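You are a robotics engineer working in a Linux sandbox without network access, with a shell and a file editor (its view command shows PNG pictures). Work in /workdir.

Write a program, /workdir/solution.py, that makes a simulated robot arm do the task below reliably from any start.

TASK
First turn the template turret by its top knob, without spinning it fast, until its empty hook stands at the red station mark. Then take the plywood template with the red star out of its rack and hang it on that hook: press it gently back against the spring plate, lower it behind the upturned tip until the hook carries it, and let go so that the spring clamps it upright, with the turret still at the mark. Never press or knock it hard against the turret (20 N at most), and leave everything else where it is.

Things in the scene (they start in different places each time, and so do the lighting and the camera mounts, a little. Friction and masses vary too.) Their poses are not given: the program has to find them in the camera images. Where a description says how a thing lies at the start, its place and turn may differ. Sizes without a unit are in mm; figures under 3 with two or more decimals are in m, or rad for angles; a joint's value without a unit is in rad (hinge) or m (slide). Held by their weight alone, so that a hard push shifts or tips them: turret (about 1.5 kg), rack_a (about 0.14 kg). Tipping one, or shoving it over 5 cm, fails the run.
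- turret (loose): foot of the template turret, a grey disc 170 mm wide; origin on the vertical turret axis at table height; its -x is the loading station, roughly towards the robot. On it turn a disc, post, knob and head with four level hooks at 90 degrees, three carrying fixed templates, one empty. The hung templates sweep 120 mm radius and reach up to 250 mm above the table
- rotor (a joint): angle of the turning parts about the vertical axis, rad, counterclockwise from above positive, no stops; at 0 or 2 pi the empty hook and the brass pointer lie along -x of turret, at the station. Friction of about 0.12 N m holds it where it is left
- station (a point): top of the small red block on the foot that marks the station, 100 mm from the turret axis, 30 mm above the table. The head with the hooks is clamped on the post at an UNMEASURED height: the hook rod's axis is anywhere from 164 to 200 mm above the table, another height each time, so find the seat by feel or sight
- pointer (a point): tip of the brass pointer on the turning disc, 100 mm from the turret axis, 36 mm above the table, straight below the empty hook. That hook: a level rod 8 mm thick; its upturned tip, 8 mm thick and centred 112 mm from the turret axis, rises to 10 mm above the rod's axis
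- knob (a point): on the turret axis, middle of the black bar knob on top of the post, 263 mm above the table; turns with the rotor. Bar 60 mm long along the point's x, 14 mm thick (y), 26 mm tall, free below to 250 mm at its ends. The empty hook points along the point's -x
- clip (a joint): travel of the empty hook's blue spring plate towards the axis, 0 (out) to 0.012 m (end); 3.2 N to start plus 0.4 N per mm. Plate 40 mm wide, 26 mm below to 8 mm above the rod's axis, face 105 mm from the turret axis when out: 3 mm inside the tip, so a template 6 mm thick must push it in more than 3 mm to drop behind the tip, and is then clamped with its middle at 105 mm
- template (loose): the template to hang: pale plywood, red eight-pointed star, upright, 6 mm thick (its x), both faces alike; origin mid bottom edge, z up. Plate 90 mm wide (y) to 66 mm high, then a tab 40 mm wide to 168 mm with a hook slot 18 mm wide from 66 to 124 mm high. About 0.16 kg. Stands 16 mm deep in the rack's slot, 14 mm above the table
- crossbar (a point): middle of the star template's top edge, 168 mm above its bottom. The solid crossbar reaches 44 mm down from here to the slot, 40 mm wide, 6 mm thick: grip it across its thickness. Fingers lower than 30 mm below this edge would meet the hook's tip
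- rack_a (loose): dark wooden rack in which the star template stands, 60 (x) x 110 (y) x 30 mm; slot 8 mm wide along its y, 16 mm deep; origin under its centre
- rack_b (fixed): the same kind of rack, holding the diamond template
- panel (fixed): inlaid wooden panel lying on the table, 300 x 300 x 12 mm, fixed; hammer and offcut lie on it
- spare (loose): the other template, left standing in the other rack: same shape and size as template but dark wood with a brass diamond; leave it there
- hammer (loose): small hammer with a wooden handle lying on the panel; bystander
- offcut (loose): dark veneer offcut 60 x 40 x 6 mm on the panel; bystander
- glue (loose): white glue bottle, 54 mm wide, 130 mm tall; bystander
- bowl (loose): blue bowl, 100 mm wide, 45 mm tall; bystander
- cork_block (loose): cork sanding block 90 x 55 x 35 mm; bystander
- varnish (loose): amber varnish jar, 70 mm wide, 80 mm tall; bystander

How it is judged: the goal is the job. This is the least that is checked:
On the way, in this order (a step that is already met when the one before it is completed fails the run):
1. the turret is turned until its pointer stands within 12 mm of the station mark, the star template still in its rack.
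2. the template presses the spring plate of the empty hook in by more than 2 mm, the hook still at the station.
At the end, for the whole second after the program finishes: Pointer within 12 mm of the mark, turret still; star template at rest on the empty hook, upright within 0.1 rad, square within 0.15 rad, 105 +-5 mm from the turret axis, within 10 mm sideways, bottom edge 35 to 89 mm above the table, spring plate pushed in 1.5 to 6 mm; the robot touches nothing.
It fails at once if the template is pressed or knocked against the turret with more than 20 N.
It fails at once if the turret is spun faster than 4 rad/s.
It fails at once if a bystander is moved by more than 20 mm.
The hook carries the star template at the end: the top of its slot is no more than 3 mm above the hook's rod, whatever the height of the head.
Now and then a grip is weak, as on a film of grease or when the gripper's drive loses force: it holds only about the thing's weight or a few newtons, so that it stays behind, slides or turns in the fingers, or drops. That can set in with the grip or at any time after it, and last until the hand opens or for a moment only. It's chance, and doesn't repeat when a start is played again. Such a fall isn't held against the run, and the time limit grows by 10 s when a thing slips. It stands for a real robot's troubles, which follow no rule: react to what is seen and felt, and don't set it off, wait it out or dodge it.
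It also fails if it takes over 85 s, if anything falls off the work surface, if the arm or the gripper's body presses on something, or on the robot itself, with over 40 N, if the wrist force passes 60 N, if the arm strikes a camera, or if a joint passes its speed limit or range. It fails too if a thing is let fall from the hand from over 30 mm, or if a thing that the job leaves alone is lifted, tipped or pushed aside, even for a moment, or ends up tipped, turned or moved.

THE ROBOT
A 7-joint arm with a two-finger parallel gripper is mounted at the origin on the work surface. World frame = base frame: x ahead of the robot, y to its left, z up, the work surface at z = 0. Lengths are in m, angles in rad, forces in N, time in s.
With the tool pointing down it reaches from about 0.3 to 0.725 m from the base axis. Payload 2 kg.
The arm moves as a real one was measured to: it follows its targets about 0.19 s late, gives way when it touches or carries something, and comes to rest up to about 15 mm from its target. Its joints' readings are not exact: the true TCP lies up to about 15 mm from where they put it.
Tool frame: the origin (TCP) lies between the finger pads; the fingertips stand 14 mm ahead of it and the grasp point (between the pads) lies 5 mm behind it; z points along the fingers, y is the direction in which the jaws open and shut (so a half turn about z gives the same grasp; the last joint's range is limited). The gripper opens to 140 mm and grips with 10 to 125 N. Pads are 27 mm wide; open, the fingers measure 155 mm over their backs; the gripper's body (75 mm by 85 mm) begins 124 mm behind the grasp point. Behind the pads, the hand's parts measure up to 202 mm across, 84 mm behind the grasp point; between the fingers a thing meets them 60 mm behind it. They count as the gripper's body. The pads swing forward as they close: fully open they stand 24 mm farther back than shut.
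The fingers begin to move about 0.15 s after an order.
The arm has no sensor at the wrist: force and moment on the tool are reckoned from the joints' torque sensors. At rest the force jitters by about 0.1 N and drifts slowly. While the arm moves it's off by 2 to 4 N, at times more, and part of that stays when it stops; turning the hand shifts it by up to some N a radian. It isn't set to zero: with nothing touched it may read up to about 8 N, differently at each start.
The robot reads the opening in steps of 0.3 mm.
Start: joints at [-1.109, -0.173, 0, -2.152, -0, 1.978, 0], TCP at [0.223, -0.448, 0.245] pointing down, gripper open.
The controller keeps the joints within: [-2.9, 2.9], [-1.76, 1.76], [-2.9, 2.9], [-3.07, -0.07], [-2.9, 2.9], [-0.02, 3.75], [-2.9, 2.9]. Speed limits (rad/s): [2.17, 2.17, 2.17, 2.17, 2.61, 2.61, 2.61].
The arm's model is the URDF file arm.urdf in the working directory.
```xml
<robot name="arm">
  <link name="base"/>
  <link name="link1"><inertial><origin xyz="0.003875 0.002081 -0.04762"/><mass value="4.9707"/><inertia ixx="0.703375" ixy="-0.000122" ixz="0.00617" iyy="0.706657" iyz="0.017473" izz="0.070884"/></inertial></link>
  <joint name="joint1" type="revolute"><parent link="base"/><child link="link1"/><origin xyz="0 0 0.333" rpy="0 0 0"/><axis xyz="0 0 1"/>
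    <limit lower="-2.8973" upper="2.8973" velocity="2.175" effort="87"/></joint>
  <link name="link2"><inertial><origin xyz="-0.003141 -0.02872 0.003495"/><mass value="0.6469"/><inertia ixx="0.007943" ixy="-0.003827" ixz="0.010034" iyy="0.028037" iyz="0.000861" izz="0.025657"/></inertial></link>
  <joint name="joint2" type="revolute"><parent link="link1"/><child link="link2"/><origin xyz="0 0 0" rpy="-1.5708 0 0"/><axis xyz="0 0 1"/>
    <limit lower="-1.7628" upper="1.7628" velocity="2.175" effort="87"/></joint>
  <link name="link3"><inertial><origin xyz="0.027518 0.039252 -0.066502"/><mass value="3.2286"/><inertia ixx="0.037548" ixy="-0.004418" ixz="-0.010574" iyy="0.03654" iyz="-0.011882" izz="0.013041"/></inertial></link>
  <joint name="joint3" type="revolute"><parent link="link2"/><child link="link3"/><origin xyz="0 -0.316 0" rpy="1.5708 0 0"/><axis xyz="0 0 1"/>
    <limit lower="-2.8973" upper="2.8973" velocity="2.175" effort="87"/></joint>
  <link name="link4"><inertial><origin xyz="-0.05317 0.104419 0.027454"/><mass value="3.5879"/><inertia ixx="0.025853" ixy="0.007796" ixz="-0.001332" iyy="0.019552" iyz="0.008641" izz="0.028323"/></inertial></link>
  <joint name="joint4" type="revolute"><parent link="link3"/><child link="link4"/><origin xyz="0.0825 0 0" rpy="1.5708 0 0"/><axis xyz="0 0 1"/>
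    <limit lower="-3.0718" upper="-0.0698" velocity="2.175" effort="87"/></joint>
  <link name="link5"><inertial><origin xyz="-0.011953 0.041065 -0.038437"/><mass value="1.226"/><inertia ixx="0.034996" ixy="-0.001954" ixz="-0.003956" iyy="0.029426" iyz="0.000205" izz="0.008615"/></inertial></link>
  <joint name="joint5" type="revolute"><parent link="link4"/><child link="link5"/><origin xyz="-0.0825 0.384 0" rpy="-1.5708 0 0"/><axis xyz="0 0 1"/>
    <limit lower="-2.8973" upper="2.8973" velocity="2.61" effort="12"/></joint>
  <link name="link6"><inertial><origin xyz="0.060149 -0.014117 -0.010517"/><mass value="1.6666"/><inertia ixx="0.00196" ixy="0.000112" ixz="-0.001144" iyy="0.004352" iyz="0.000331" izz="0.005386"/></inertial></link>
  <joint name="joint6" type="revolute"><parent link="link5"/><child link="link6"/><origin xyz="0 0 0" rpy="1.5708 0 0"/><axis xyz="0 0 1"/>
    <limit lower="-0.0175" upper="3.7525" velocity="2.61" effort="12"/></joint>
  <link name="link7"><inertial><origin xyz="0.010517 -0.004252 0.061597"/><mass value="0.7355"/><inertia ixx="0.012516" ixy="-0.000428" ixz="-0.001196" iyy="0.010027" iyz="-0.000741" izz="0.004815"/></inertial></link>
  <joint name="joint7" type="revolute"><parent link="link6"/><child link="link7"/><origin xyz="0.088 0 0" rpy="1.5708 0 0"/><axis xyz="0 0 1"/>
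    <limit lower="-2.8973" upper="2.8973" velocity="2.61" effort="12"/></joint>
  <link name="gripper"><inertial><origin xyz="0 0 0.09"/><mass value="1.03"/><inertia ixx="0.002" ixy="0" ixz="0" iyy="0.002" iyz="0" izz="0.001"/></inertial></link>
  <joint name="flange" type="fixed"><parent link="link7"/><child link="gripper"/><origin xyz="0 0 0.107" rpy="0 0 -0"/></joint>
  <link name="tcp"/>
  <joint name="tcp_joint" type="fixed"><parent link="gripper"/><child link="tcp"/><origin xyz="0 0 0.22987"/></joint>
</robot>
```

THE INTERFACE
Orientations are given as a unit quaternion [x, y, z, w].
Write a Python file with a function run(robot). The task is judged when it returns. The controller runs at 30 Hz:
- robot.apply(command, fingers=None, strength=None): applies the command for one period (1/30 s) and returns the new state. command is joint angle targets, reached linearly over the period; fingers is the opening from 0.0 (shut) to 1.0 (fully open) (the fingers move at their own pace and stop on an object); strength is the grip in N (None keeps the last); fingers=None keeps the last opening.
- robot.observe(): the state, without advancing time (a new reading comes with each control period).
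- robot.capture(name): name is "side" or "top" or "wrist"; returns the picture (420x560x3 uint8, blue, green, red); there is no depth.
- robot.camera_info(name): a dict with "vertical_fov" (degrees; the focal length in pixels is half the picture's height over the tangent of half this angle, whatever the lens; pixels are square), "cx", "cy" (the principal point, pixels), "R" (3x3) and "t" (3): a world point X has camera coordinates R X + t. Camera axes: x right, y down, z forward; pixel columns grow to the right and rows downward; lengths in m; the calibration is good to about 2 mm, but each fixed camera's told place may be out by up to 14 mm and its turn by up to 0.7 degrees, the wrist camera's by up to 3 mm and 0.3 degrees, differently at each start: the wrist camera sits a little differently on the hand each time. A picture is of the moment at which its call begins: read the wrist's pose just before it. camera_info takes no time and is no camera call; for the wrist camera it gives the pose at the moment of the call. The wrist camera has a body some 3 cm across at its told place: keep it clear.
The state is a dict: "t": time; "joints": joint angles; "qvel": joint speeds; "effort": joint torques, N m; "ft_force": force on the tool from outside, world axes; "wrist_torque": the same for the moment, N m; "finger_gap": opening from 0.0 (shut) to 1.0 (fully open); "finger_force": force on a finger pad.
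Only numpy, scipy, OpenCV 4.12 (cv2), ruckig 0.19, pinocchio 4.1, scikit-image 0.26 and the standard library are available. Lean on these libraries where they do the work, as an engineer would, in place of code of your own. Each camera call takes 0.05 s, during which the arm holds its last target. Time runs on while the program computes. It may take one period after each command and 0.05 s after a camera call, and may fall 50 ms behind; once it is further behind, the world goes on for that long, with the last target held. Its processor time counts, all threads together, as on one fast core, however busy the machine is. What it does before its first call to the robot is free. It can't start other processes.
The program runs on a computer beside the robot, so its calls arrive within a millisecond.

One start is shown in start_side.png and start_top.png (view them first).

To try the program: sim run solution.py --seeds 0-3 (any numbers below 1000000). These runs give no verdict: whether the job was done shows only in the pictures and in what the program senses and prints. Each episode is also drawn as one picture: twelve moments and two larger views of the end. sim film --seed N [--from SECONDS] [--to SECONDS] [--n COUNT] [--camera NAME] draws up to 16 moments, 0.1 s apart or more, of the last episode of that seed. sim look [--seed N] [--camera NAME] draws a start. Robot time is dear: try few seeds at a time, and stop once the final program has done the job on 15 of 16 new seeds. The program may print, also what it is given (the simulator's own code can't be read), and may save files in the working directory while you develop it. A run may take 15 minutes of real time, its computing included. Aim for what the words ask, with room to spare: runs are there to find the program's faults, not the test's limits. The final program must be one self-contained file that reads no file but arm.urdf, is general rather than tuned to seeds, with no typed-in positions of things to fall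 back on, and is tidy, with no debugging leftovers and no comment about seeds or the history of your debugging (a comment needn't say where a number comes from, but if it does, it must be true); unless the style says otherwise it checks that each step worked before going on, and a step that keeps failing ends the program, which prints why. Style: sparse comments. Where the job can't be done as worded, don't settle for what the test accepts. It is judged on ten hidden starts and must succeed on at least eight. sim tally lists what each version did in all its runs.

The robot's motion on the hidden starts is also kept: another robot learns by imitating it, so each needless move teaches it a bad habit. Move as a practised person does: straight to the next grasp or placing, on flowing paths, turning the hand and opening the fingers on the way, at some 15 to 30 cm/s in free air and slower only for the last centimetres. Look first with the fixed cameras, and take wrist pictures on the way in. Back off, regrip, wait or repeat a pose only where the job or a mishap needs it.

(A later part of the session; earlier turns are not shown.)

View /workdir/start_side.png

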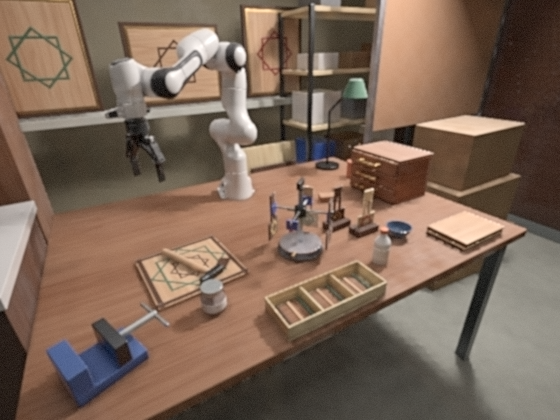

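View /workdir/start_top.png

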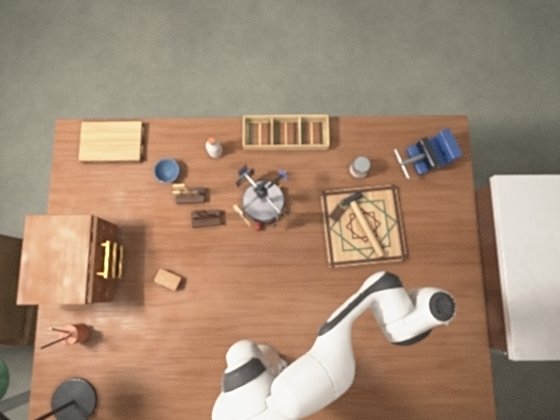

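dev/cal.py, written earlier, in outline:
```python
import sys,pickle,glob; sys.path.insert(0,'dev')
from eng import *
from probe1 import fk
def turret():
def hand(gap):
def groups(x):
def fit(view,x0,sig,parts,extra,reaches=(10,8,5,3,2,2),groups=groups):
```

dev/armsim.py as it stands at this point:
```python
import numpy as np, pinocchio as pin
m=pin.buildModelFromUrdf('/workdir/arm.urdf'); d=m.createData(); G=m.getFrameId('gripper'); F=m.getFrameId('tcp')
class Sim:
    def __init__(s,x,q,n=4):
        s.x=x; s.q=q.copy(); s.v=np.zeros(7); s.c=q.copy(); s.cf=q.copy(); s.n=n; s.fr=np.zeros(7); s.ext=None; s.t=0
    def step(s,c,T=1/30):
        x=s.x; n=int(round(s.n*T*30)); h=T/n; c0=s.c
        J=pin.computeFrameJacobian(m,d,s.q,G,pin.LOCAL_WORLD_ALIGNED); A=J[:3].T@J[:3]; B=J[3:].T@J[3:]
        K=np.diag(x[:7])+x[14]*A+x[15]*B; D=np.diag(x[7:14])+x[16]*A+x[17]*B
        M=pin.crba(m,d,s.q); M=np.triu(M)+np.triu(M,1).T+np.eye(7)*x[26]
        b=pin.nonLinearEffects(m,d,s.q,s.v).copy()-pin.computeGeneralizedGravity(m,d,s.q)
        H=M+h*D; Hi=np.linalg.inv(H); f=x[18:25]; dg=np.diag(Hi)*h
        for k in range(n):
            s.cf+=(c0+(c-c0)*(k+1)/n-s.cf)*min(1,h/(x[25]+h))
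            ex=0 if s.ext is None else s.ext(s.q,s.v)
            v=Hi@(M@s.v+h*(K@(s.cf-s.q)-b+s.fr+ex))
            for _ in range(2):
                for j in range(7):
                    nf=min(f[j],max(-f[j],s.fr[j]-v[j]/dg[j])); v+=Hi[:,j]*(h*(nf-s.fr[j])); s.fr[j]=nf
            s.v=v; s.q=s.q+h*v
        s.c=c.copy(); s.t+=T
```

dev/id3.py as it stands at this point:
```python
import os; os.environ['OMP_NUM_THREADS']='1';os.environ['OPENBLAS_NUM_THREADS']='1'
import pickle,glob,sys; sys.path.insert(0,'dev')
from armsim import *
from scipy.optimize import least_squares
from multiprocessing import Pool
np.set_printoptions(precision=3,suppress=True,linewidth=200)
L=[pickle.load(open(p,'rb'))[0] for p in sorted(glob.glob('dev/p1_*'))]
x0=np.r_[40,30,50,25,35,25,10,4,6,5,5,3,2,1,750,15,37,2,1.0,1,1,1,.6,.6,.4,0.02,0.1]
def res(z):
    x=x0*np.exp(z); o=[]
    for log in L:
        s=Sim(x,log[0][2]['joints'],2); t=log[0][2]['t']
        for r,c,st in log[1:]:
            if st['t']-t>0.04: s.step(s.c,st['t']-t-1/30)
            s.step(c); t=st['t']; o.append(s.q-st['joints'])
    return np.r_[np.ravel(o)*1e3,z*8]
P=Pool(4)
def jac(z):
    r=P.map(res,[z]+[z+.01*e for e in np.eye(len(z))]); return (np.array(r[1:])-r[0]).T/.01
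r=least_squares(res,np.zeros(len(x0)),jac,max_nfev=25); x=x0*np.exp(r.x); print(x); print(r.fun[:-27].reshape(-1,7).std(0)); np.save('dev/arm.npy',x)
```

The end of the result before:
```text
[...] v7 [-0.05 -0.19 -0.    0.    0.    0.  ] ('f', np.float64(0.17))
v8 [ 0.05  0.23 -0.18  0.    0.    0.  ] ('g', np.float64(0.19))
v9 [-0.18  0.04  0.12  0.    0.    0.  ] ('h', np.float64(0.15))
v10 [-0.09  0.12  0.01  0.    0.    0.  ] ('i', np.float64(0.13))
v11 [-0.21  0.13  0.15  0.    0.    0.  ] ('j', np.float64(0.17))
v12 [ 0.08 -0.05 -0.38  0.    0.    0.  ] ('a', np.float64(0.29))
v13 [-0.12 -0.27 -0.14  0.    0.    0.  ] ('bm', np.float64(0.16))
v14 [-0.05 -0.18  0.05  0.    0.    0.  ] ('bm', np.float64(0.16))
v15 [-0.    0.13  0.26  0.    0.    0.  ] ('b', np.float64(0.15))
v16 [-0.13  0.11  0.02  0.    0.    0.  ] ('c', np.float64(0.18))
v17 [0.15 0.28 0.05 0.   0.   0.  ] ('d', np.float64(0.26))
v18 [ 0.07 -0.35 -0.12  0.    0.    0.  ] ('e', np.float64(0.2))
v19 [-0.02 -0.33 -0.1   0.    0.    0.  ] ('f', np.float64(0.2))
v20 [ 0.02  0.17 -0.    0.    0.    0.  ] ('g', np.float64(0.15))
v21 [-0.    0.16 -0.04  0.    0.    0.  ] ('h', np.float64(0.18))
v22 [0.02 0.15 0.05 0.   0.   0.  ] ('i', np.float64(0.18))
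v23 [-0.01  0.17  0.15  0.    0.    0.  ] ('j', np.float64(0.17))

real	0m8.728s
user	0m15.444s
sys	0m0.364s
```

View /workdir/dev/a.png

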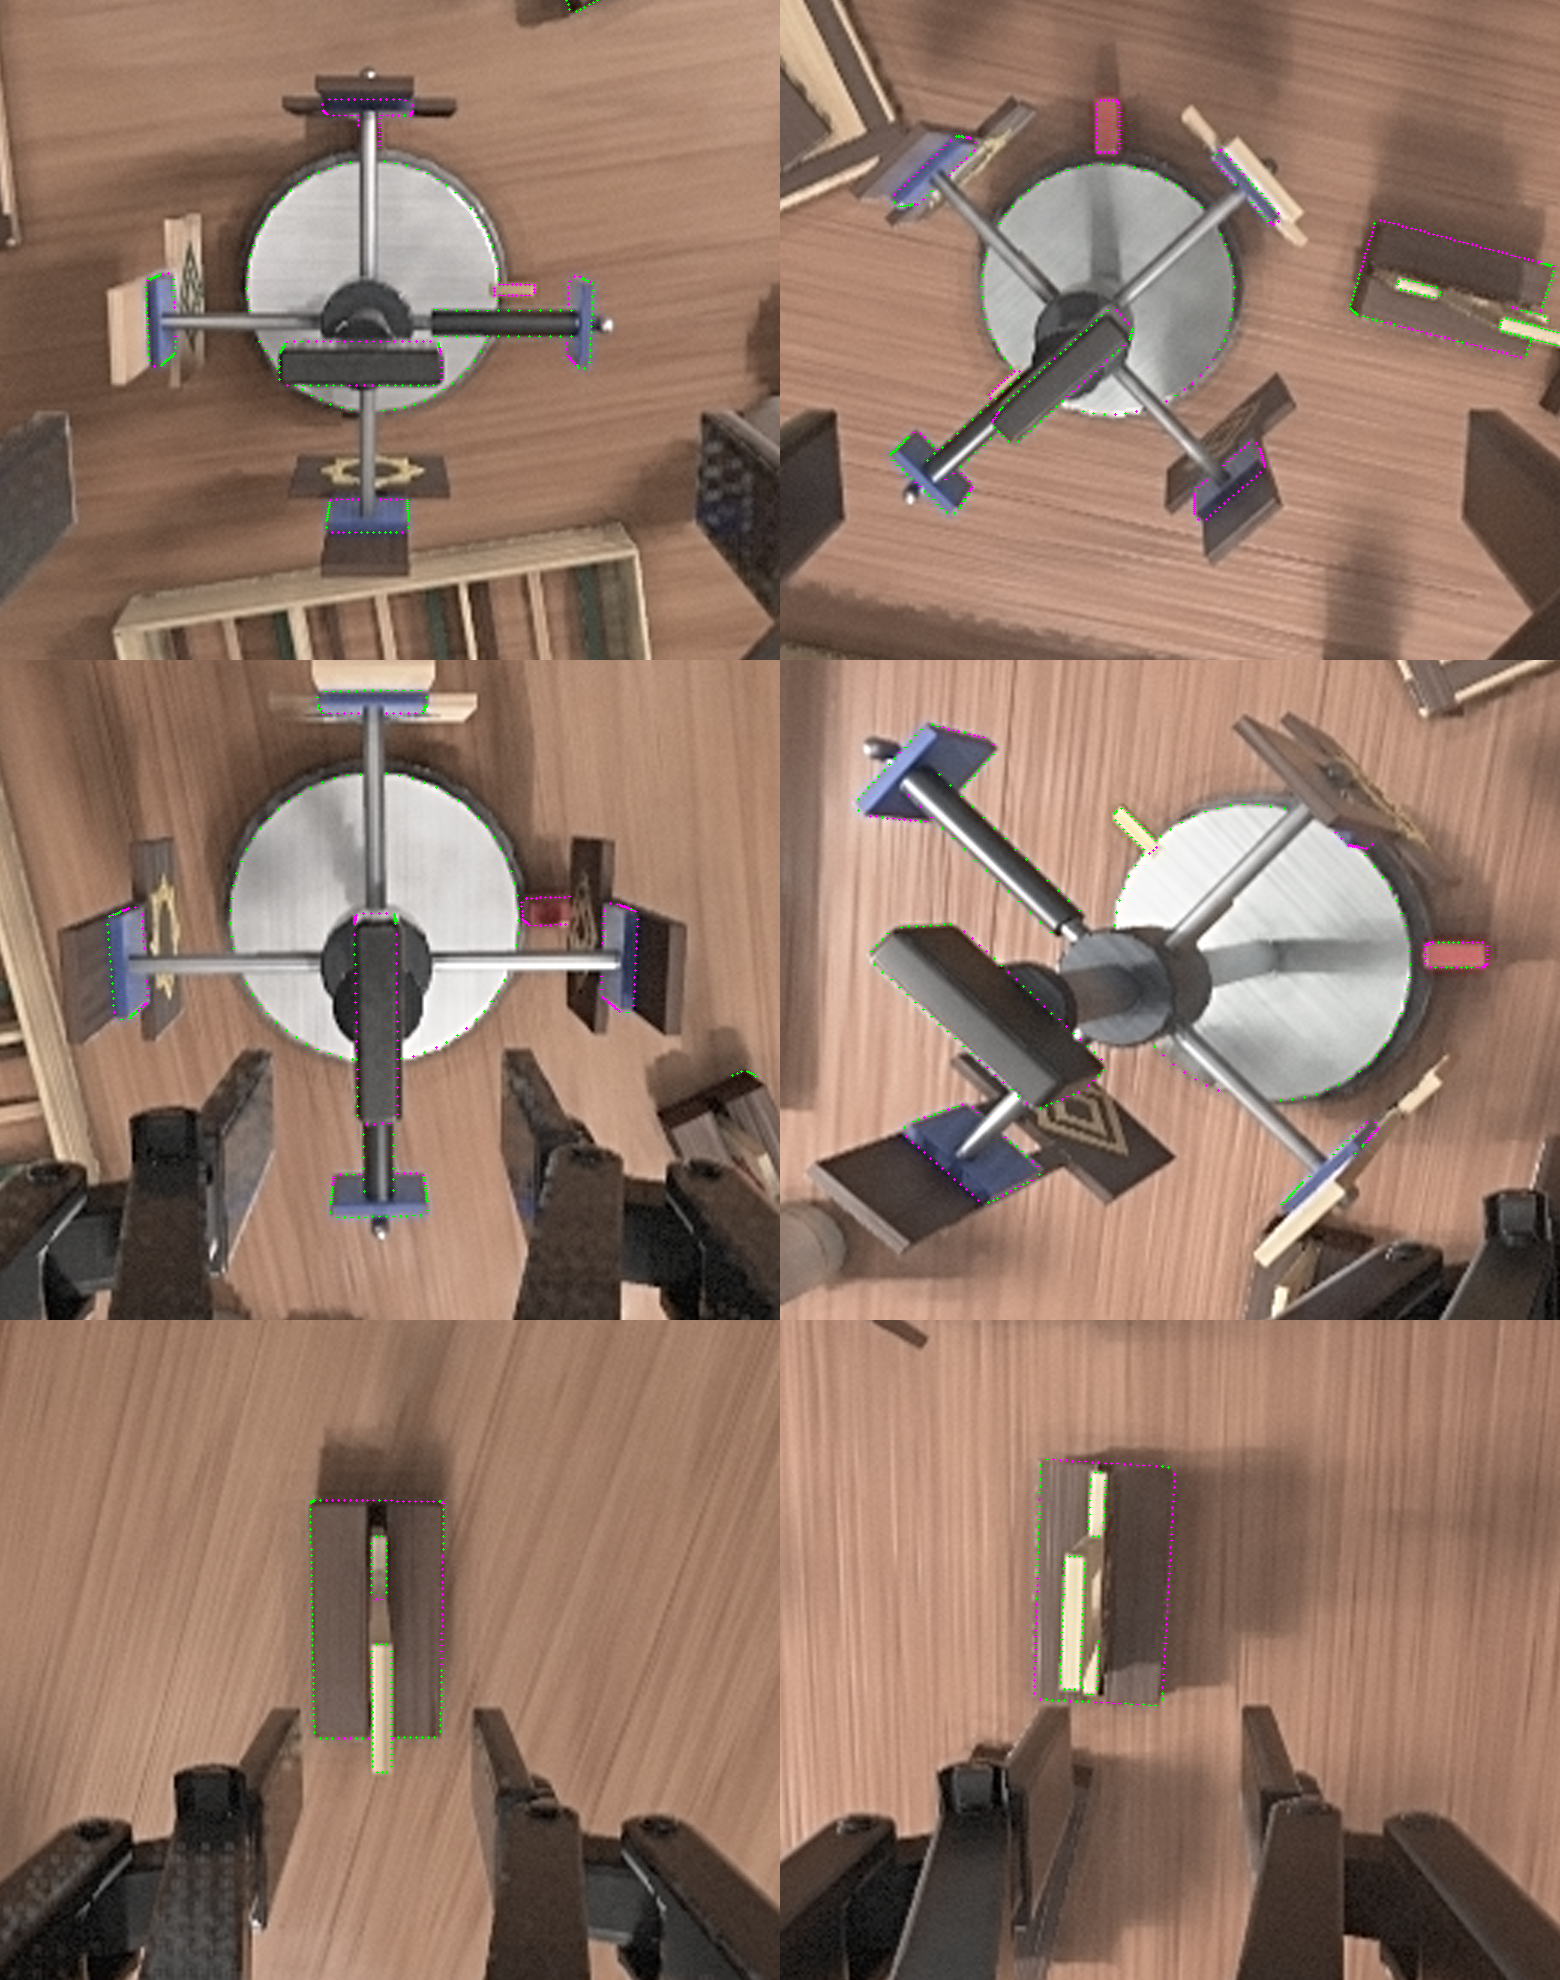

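```bash
cd /workdir; mkdir -p dev/tops; for s in $(seq 0 39); do f=$(sim look --seed $s --camera top | awk '{print $2}'); mv $f dev/tops/$s.png; done; python -c "
import cv2,numpy as np
ims=[cv2.resize(cv2.imread(f'dev/tops/{i}.png')[135:295,125:345],None,fx=1.7,fy=1.7,interpolation=cv2.INTER_CUBIC) for i in range(40)]
cv2.imwrite('dev/a.png',np.vstack([np.hstack(ims[i:i+5]) for i in range(0,40,5)]))
"
cat > dev/pads.py <<'E'
import sys,pickle,glob; sys.path.insert(0,'dev')
from cal import *
X=pickle.load(open('dev/bundle.pkl','rb')); ims=[]
for k in (0,1):
  for p in L[k]:
    if p['n']!='wrist' or p['tag'] not in ('0','a','b','c','h','i'): continue
    v=View(p['im'],p['i']); c=X['c%d'%k]; v.T=se3(pin.exp3(c[3:]),c[:3])@v.T@fk(p['s']['joints']).homogeneous; g=p['s']['finger_gap']
    w=70*g; tip=14-24*g**2
    parts=[Box('t%d'%s,(-13.5,13.5),(s*w,s*(w+7.5)),(tip-30,tip),DARK,step=1.5) for s in (1,-1)]
    def G(x): return {'t1':se3(p=(x[0],x[1]+x[2],x[3])),'t-1':se3(p=(x[0],x[1]-x[2],x[3]))}
    x,(uv,n,off,ww,kk,Lc,tgt),H=fit(v,np.zeros(4),np.ones(4)*.005,parts,{},(4,3,2,2),G)
    print(k,p['tag'],'%.2f'%g,x*1e3,'%.0f/%d'%(ww.sum(),len(ww)))
    if p['tag'] in 'bh': ims.append(draw(v,uv,n,off,ww)[600:900,300:1300])
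cv2.imwrite('dev/b.png',np.vstack(ims))
E
python dev/pads.py
```

View /workdir/dev/a.png

View /workdir/dev/b.png

```text
0 0 1.00 [2.23 0.06 2.6  4.35] 70/168
0 a 1.00 [ 2.85 -0.11  3.43  6.28] 66/168
0 b 1.00 [ 1.89 -0.08  2.92  4.71] 50/168
0 c 0.40 [0.84 0.18 1.13 3.02] 55/172
0 h 0.30 [2.67 0.02 1.08 9.15] 93/172
0 i 0.20 [ 2.37 -0.02  0.68  7.61] 77/172
1 0 1.00 [2.94 0.75 3.35 6.73] 85/168
1 a 1.00 [3.46 0.74 3.93 7.99] 87/168
1 b 1.00 [3.18 0.64 3.71 8.43] 105/168
1 c 0.40 [1.24 0.96 0.71 3.2 ] 55/172
1 h 0.30 [ 1.59  0.3   0.18 -1.37] 63/172
1 i 0.20 [1.86 0.49 0.24 1.38] 67/172
```

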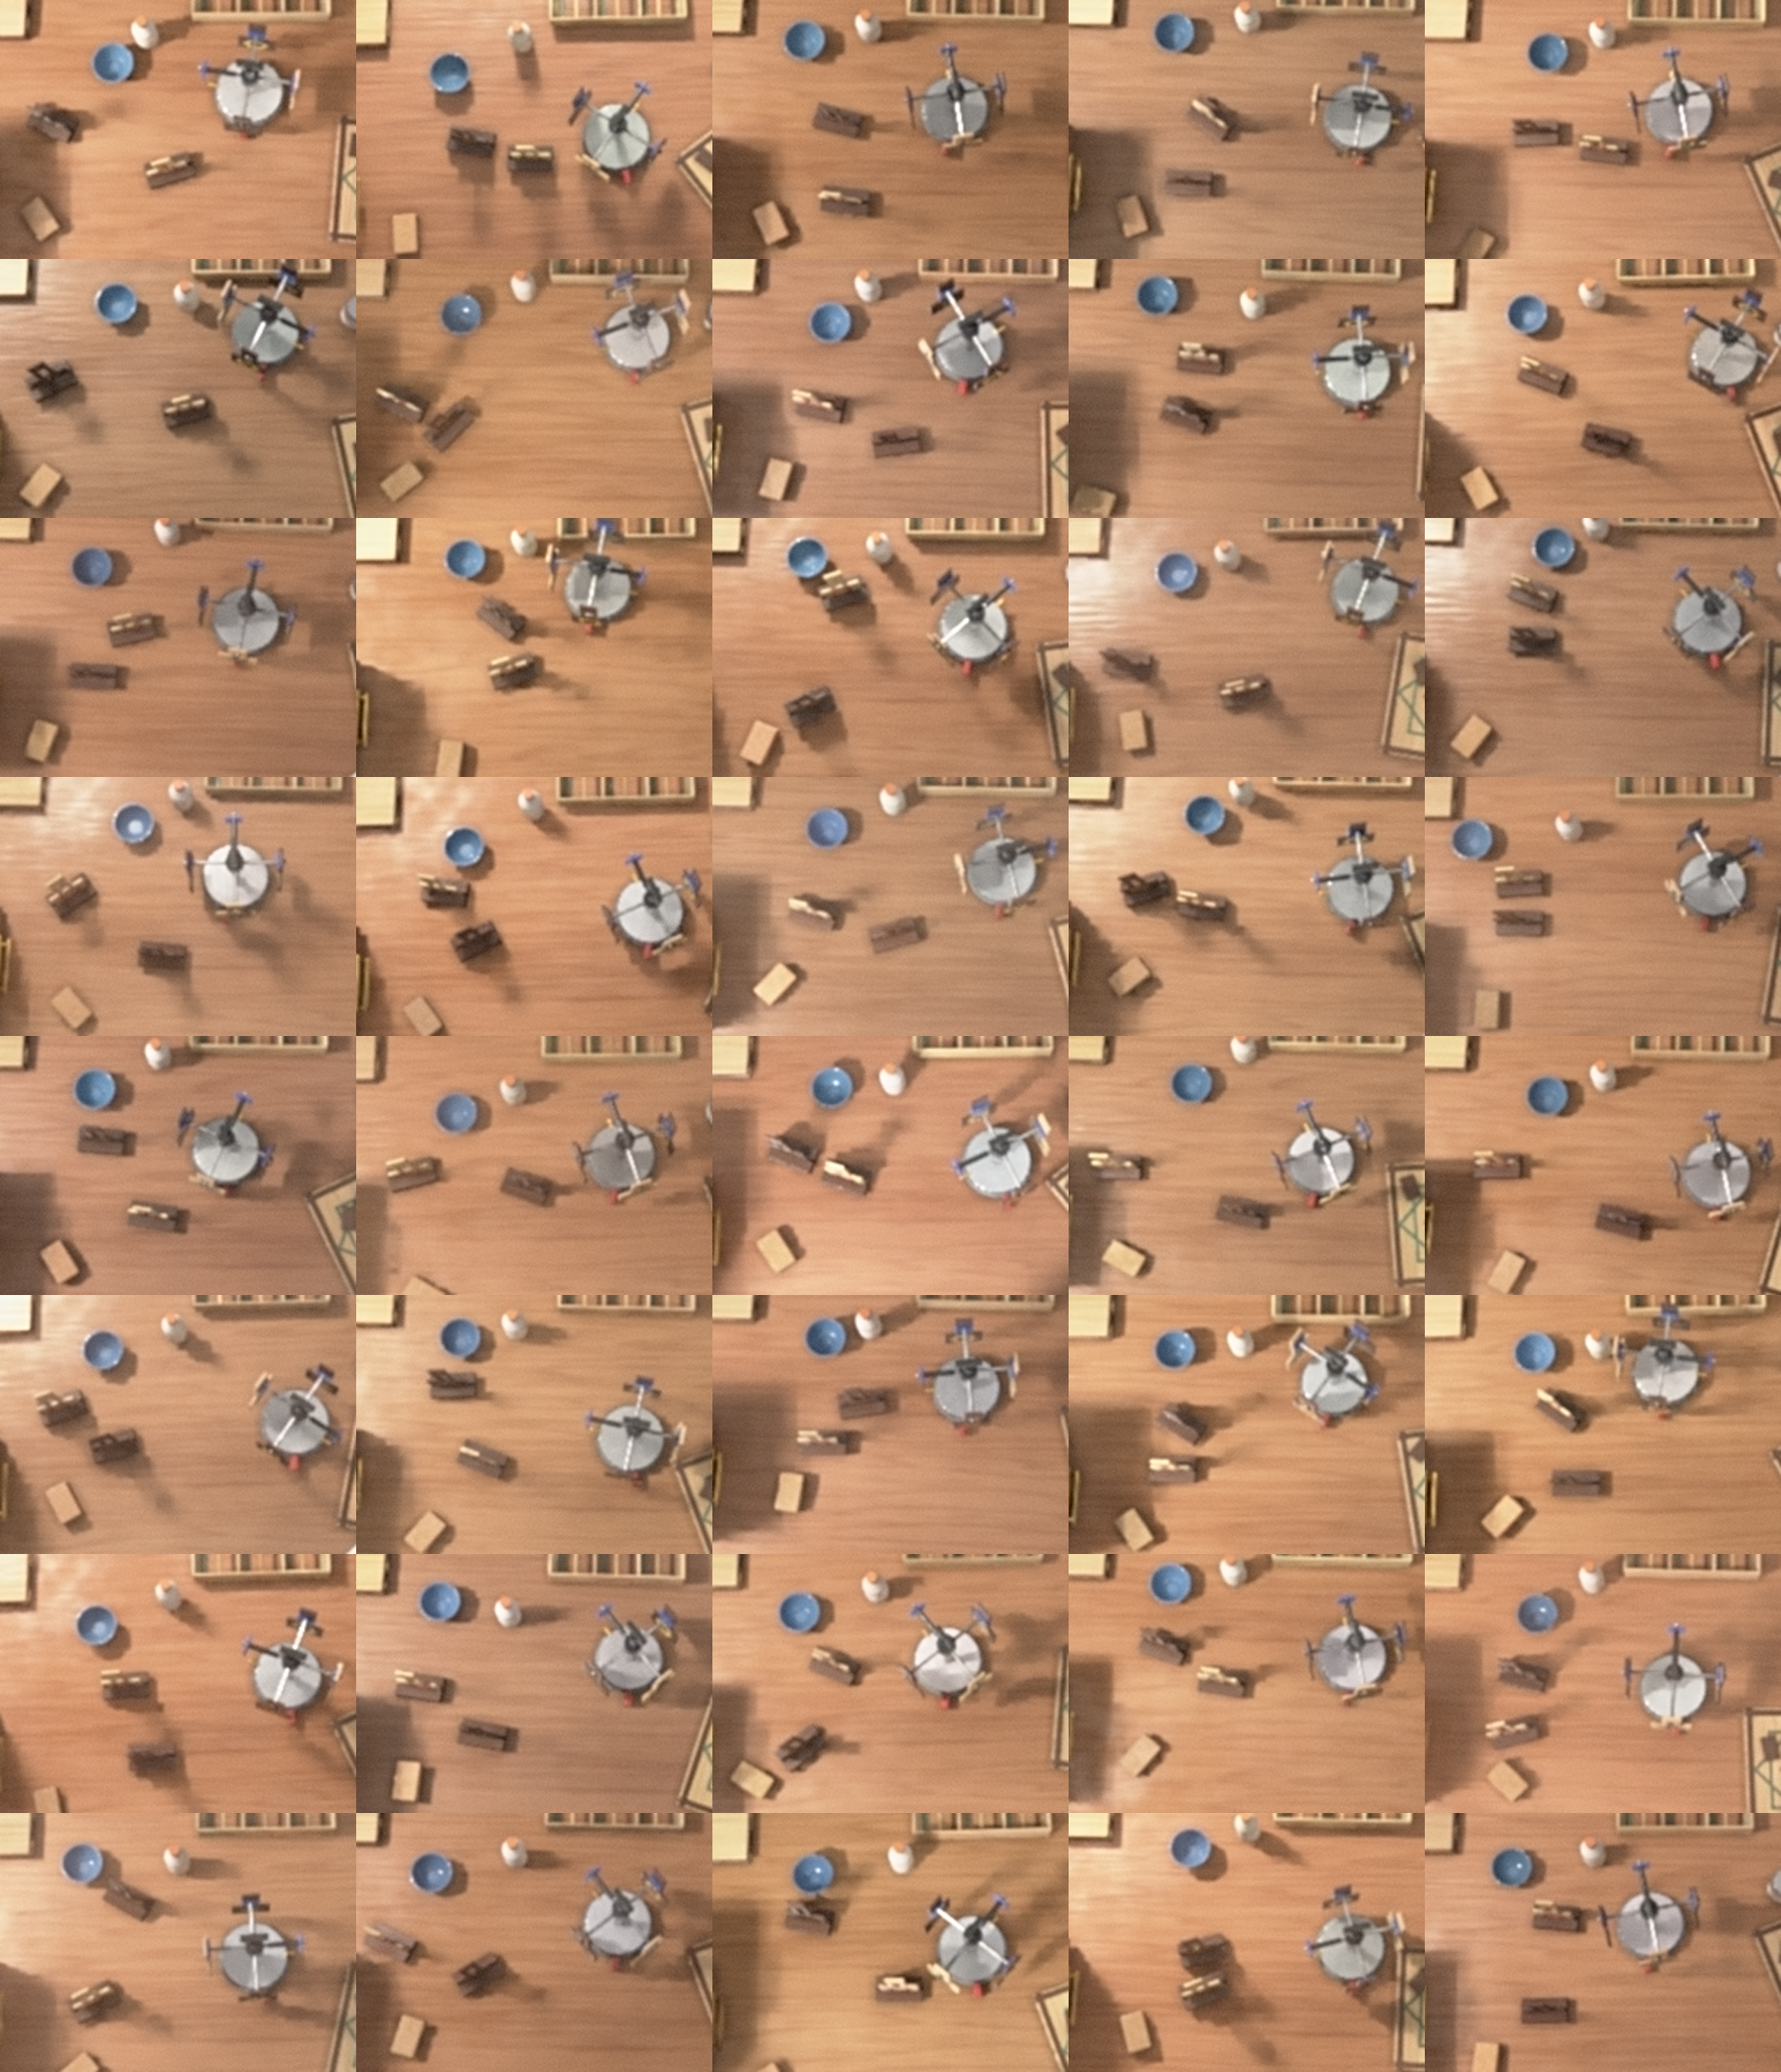

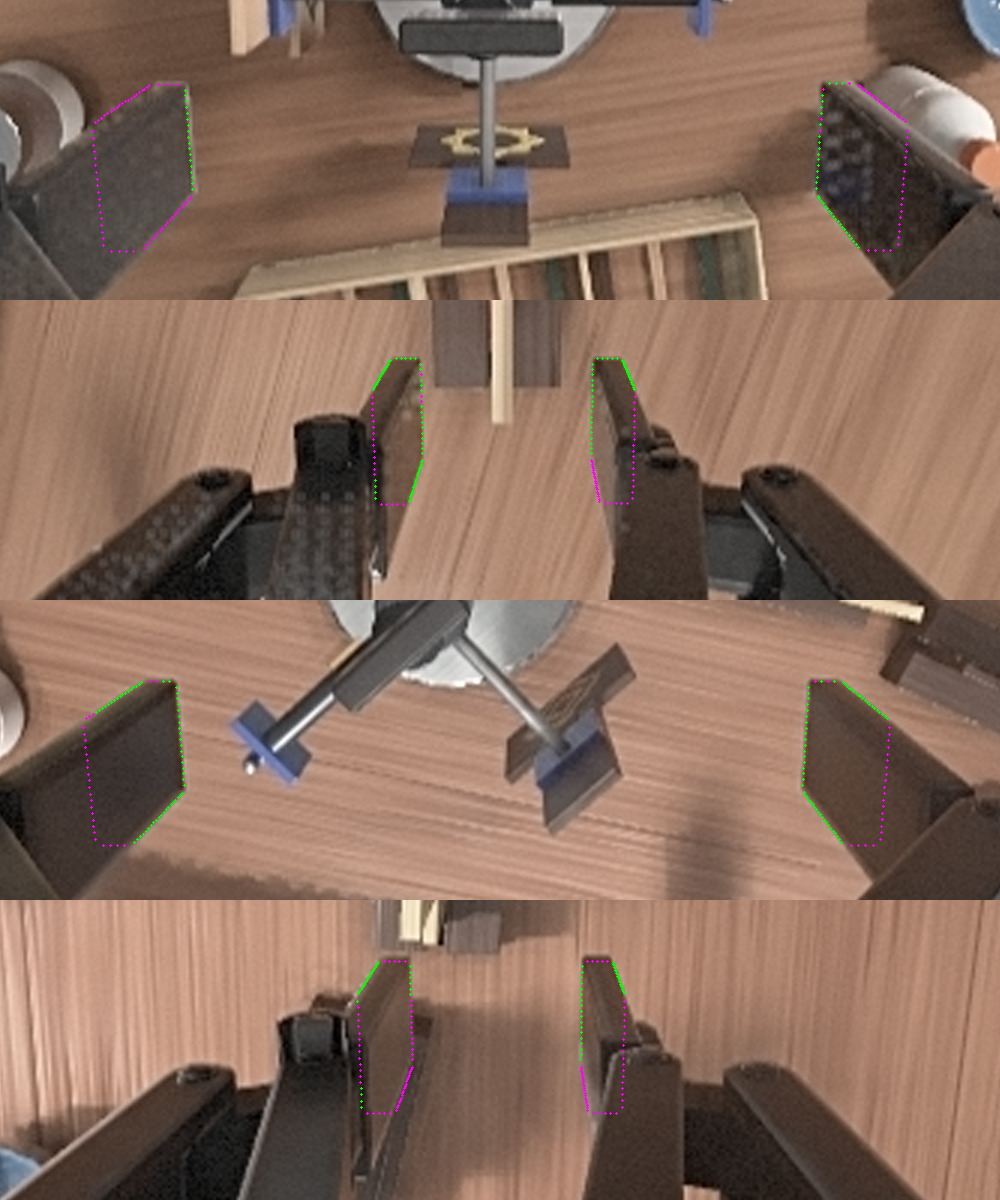

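```bash
cd /workdir; cat > dev/p1_motion.py <<'E'
"""Turn the template turret to its station mark, then hang the star template on the empty hook.

The top camera gives a first fix. From then on one Kalman filter fits the outlines of the parts to wrist
pictures taken on the move, and so estimates the things' poses together with the errors of the joint
readings and of the camera mount.
"""
from collections import deque

import cv2
import numpy as np
import pinocchio as pin
from scipy.interpolate import BSpline
from scipy.ndimage import gaussian_filter1d, median_filter

DT = 1 / 30
UP = np.array([0.0, 0.0, 1.0])


class Failure(Exception):
    """A step cannot be done; the message says why."""


def wrap(angle, period=2 * np.pi):
    return (angle + period / 2) % period - period / 2


def heading(angle):
    return np.array([np.cos(angle), np.sin(angle), 0.0])


def frame(p=(0, 0, 0), yaw=0.0, lean=None):
    c, s = np.cos(yaw), np.sin(yaw)
    T = np.array([[c, -s, 0, p[0]], [s, c, 0, p[1]], [0, 0, 1, p[2]], [0, 0, 0, 1.0]])
    if lean is not None:
        T[:3, :3] = T[:3, :3] @ pin.exp3(np.asarray(lean, float))
    return T


def carry(T, points):
    return points @ T[:3, :3].T + T[:3, 3]


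def yaw_of(T):
    return np.arctan2(T[1, 0], T[0, 0])


# ---------------------------------------------------------------- arm

MODEL = pin.buildModelFromUrdf("arm.urdf")
DATA = MODEL.createData()
TCP, FLANGE = MODEL.getFrameId("tcp"), MODEL.getFrameId("gripper")
DOWN = np.diag([1.0, -1.0, -1.0, 1.0])
STROKE = 0.140


def forward(q):
    pin.framesForwardKinematics(MODEL, DATA, q)
    return DATA.oMf[TCP].homogeneous


def jacobian(q, link=TCP):
    return pin.computeFrameJacobian(MODEL, DATA, q, link, pin.LOCAL_WORLD_ALIGNED)


def inverse(pose, q):
    """Joints near q for the pose (x, y, z, yaw) with the tool pointing down and the elbow up."""
    goal = frame(pose[:3], pose[3]) @ DOWN
    for _ in range(3):
        T = forward(q)
        error = np.r_[goal[:3, 3] - T[:3, 3], pin.log3(goal[:3, :3] @ T[:3, :3].T), -q[2]]
        q = q + np.linalg.solve(np.vstack([jacobian(q), np.eye(7)[2]]), error)
    return q


def spline(points):
    """Dense samples of a path that rounds the corners between the given poses."""
    degree = min(2, len(points) - 1)
    knots = np.r_[np.zeros(degree), np.linspace(0, 1, len(points) - degree + 1), np.ones(degree)]
    return BSpline(knots, np.array(points, float), degree)(np.linspace(0, 1, 400))


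def schedule(path, speed, first, last, spin=1.7, accel=0.9):
    """Poses one period apart along a path; first and last are (length, speed) of its slow ends."""
    step = np.diff(path, axis=0)
    ds = np.maximum(np.linalg.norm(step[:, :3], axis=1), np.abs(step[:, 3]) * speed / spin) + 1e-8
    s = np.r_[0, np.cumsum(ds)]
    bend = np.linalg.norm(np.diff(step[:, :3] / ds[:, None], axis=0), axis=1) / ds[1:]
    v = np.r_[0, np.minimum(speed, np.sqrt(accel / (bend + 1e-6))), 0]
    for distance, (length, slow) in ((s, first), (s[-1] - s, last)):
        v = np.where(distance < length, np.minimum(v, slow), v)
    v = np.sqrt((v ** 2 + 2 * accel * np.abs(s[:, None] - s)).min(axis=1))
    t = np.r_[0, np.cumsum(2 * ds / (v[1:] + v[:-1]))]
    along = gaussian_filter1d(np.interp(np.arange(-3 * DT, t[-1] + 4 * DT, DT), t, s), 1.6, mode="nearest")
    return np.array([np.interp(along, s, column) for column in path.T]).T


class Arm:
    """Follows poses closely, although the arm is soft, late and held back by friction."""

    # Impedance and friction as fitted to recorded free motion.
    STIFFNESS = np.array([19.0, 24.4, 38.6, 17.1, 30.0, 22.7, 9.7]), np.repeat([367.0, 8.5], 3)
    DAMPING = np.array([2.4, 7.2, 3.4, 3.5, 3.0, 2.4, 1.1]), np.repeat([32.0, 1.15], 3)
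    FRICTION = np.array([0.70, 0.75, 0.70, 0.97, 0.45, 0.42, 0.30])
    LAG = 0.10
    SMOOTHING = 18.0
    GAIN, INTEGRAL = 0.8, 3.0

    def __init__(self, robot):
        self.robot = robot
        self.state = robot.observe()
        self.q = self.state["joints"].copy()
        self.qdot = np.zeros(7)
        self.aim = self.q.copy()
        self.bias = np.zeros(7)
        self.trim = np.zeros(7)
        self.past = deque([(self.time, self.q)], maxlen=10)
        self.forces = deque([self.state["ft_force"]], maxlen=4)
        self.firm = np.ones(7)
        self.load = np.zeros(6)
        self.opening, self.strength = STROKE, 20.0
        T = forward(self.q)
        self.pose = np.r_[T[:3, 3], yaw_of(T)]

    @property
    def time(self):
        return self.state["t"]

    @property
    def gap(self):
        return self.state["finger_gap"] * STROKE

    @property
    def force(self):
        return np.mean(self.forces, axis=0)

    def tool(self):
        return forward(self.state["joints"] + self.bias)

    def error(self):
        """Wanted less measured position and yaw."""
        T = self.tool()
        return np.r_[self.pose[:3] - T[:3, 3], wrap(self.pose[3] - yaw_of(T))]

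    def step(self, pose, dt=DT):
        """One period towards the pose; dt is the time since the previous period."""
        self.pose = np.array(pose, float)
        self.aim = inverse(self.pose, self.aim)
        goal = np.clip(self.aim - self.bias, MODEL.lowerPositionLimit + 0.04, MODEL.upperPositionLimit - 0.04)
        w = self.SMOOTHING
        qddot = (w * w * (goal - self.q - dt * self.qdot) - 2 * w * self.qdot) / (1 + w * dt) ** 2
        self.qdot = np.clip(self.qdot + dt * qddot, -1.9, 1.9)
        self.q = self.q + dt * self.qdot
        self.past.append((self.time + DT, self.q))
        times, history = map(np.array, zip(*self.past))
        due = np.array([np.interp(self.time - self.LAG, times, column) for column in history.T])
        error = (due - self.state["joints"]) * self.firm
        self.trim = np.clip(self.trim + self.INTEGRAL * dt * np.clip(error, -0.01, 0.01), -0.08, 0.08)
        self.trim *= 1 - 0.2 * (1 - self.firm)

        J = jacobian(self.q, FLANGE)
        K, D = (np.diag(joint) + J.T @ (tool[:, None] * J) for joint, tool in (self.STIFFNESS, self.DAMPING))
        torque = D @ self.qdot + 0.5 * pin.crba(MODEL, DATA, self.q) @ qddot - jacobian(self.q).T @ self.load
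        torque += 0.9 * self.FRICTION * np.tanh((self.qdot + 3.0 * error) / 0.012)
        command = self.q + np.linalg.solve(K, torque) + self.GAIN * error + self.trim
        self.state = self.robot.apply(command, self.opening / STROKE, self.strength)
        self.forces.append(self.state["ft_force"])

E
cat > dev/tune.py <<'E'
import os; os.environ['OMP_NUM_THREADS']='1'
import sys; sys.path.insert(0,'dev')
from p1_motion import *
import armsim
np.set_printoptions(precision=1,suppress=True,linewidth=200)
X=np.load('dev/arm.npy')
class Fake:
    def __init__(s,x,delay): s.s=armsim.Sim(x,np.array([-1.109,-.173,0,-2.152,0,1.978,0])); s.buf=deque([s.s.q]*delay); s.log=[]
    def observe(s): return dict(t=s.s.t,joints=s.s.q.copy(),ft_force=np.zeros(3),finger_gap=1)
    def apply(s,c,*a): s.buf.append(c); s.s.step(s.buf.popleft()); s.log.append((s.s.q.copy(),s.s.v.copy(),c)); return s.observe()
def trial(x,delay,show=False):
    r=Fake(x,delay); a=Arm(r); out=[]
    for pts,last in [([(.3,-.36,.37,-.9),(.62,-.07,.37,.5),(.62,-.07,.262,.5)],(.03,.07)),([(.62,-.07,.33,.5),(.46,.2,.33,1.5),(.46,.2,.172,1.5)],(.03,.07)),([(.46,.2,.27,1.5),(.40,-.05,.24,1.4),(.5,-.067,.24,1.4)],(.025,.03))]:
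        P=schedule(spline([a.pose]+pts),.3,(0,1),last); E=[]
        for p in list(P)+[P[-1]]*20:
            a.step(p); T=a.tool(); dd=P[:,:3]-T[:3,3]; E.append(np.r_[(P[-1,:3]-T[:3,3])*1e3,np.linalg.norm(spline([P[0]]+pts)[:,:3]-T[:3,3],axis=1).min()*1e3,pin.log3(T[:3,:3]@(frame(p[:3],p[3])@DOWN)[:3,:3].T)*1e3])
        E=np.array(E); n=len(P)
        if show: print(n*DT); print(E[n-15::3])
        out.append([E[n-15:n,3].max(),np.linalg.norm(E[n+4,:3]),np.linalg.norm(E[n+8:,:3],axis=1).max(),np.abs(E[n+4:,4:]).max()])
    return np.max(out,0)
if __name__=='__main__':
  trial(X,0,True)
  X2=X.copy(); X2[25]=.03
  rng=np.random.default_rng(0); V=[(X,0),(X2,2)]+[(X2*np.exp(rng.normal(0,.2,27)),2) for _ in range(3)]
  for g,i in [(0,0),(.4,1.5),(.4,3),(.8,1.5),(.8,3),(1.3,2),(1.3,4),(2,3)]:
    Arm.GAIN,Arm.INTEGRAL=g,i; print(g,i,*[trial(*v) for v in V])
E
python dev/tune.py
```

```text
3.0
[[  8.7   8.9 -39.6   3.2   0.4   3.5 -36.6]
 [  3.8   5.  -28.6   2.    0.4   3.7 -21.1]
 [  2.    3.8 -21.1   2.2   0.3   2.5 -14.4]
 [  1.6   3.5 -15.3   2.8   0.1   0.9 -10.6]
 [  1.3   2.9 -10.    2.7  -0.   -0.3  -7.9]
 [  1.3   1.7  -5.3   2.   -0.1  -0.6  -5.9]
 [  1.6   0.5  -2.1   1.6   0.    0.   -4. ]
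 [  1.6   0.1  -1.1   1.6   0.1   0.9  -3.4]
 [  1.6   0.1  -1.    1.6   0.1   1.1  -3.4]
 [  1.6   0.1  -1.    1.6   0.1   1.1  -3.4]
 [  1.6   0.1  -0.9   1.6   0.1   1.2  -3.4]
 [  1.6   0.1  -0.7   1.6   0.2   1.4  -3. ]]
2.3666666666666667
[[ -2.6   6.1 -43.2   3.2  -1.1   2.5 -19.1]
 [ -1.8   5.  -29.8   3.8  -1.3   3.  -12.5]
 [ -2.3   3.9 -22.    3.7  -0.7   1.7 -10.2]
 [ -2.6   2.1 -16.6   2.9   0.1  -0.2  -7.5]
 [ -2.    0.5 -11.4   2.    0.6  -1.4  -4.1]
 [ -0.9  -0.   -6.2   0.8   0.4  -1.   -2.2]
 [  0.1   0.4  -2.1   0.6  -0.2   0.4  -2.2]
 [  0.6   0.6  -0.1   0.8  -0.7   1.6  -2.2]
 [  0.6   0.6   0.    0.8  -0.8   1.8  -2.2]
 [  0.6   0.6   0.    0.8  -0.8   1.8  -2.2]
 [  0.6   0.6   0.    0.8  -0.8   1.8  -2.2]
 [  0.6   0.6   0.    0.8  -0.8   1.8  -2.2]]
2.6
[[15.2 -6.1  2.   3.3  0.7  5.9  0.3]
 [13.2 -4.2  0.   1.3  0.2  1.7 -0.1]
 [10.8 -2.5 -1.3  1.3 -0.2 -1.3 -0.7]
 [ 7.9 -1.7 -1.4  1.4 -0.2 -1.9 -1.2]
 [ 4.9 -1.3 -0.4  0.5 -0.  -0.3 -1.2]
 [ 2.3 -0.9  0.9  1.2  0.2  1.8 -1.2]
 [ 0.6 -0.7  1.7  1.8  0.4  2.9 -1.2]
 [ 0.2 -0.7  1.7  1.8  0.4  2.7 -1.2]
 [ 0.2 -0.7  1.6  1.8  0.4  2.7 -1.2]
 [ 0.1 -0.7  1.3  1.5  0.3  2.  -1.2]
 [ 0.  -0.6  0.7  1.   0.1  0.9 -1.2]
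 [-0.  -0.6  0.3  0.7  0.   0.2 -1.2]]
0 0 [1.8 1.3 1.3 4.7] [2.5 1.1 1.1 2.7] [6.4 3.7 3.6 4. ] [5.3 1.4 1.4 6.4] [11.1  4.2  3.5 11.5]
0.4 1.5 [3.9 2.6 2.2 6.7] [3.7 2.1 2.1 6.5] [6.2 2.  2.6 5.6] [ 5.   2.1  2.5 11.1] [ 8.1  3.7  3.1 10.2]
0.4 3 [4.  2.7 2.2 4.5] [5.8 3.5 1.7 6.6] [5.4 3.7 2.4 5.6] [6.5 2.7 2.6 6.6] [ 6.4  3.   2.2 18.9]
0.8 1.5 [3.2 2.1 1.9 4.8] [5.  2.8 3.3 4.7] [4.6 3.6 5.5 9.7] [5.4 1.2 1.3 6.9] [ 7.   3.4  5.8 13.7]
0.8 3 [3.8 2.3 1.9 3.6] [5.6 3.1 4.5 6.7] [ 6.8  3.9  6.5 11.3] [6.6 1.9 3.  7.7] [ 7.9  3.7  7.9 25.7]
1.3 2 [4.1 1.6 1.2 4.1] [ 83.6  23.3 123.4  76.7] [ 8.1 10.4  6.6 16.5] [251.  304.  437.9 292.2] [262.9 213.7 394.7 387. ]
1.3 4 [6.2 1.8 1.6 3.4] [221.9 133.1 326.4 184.6] [54.3 51.1 63.1 67. ] [ 513.2 1000.9    nan    nan] [ 537.8  395.9 1537.  2132.1]
2 3 [5.2 2.6 1.3 5.2] [nan nan nan nan] [nan nan nan nan] [nan nan nan nan] [nan nan nan nan]
```

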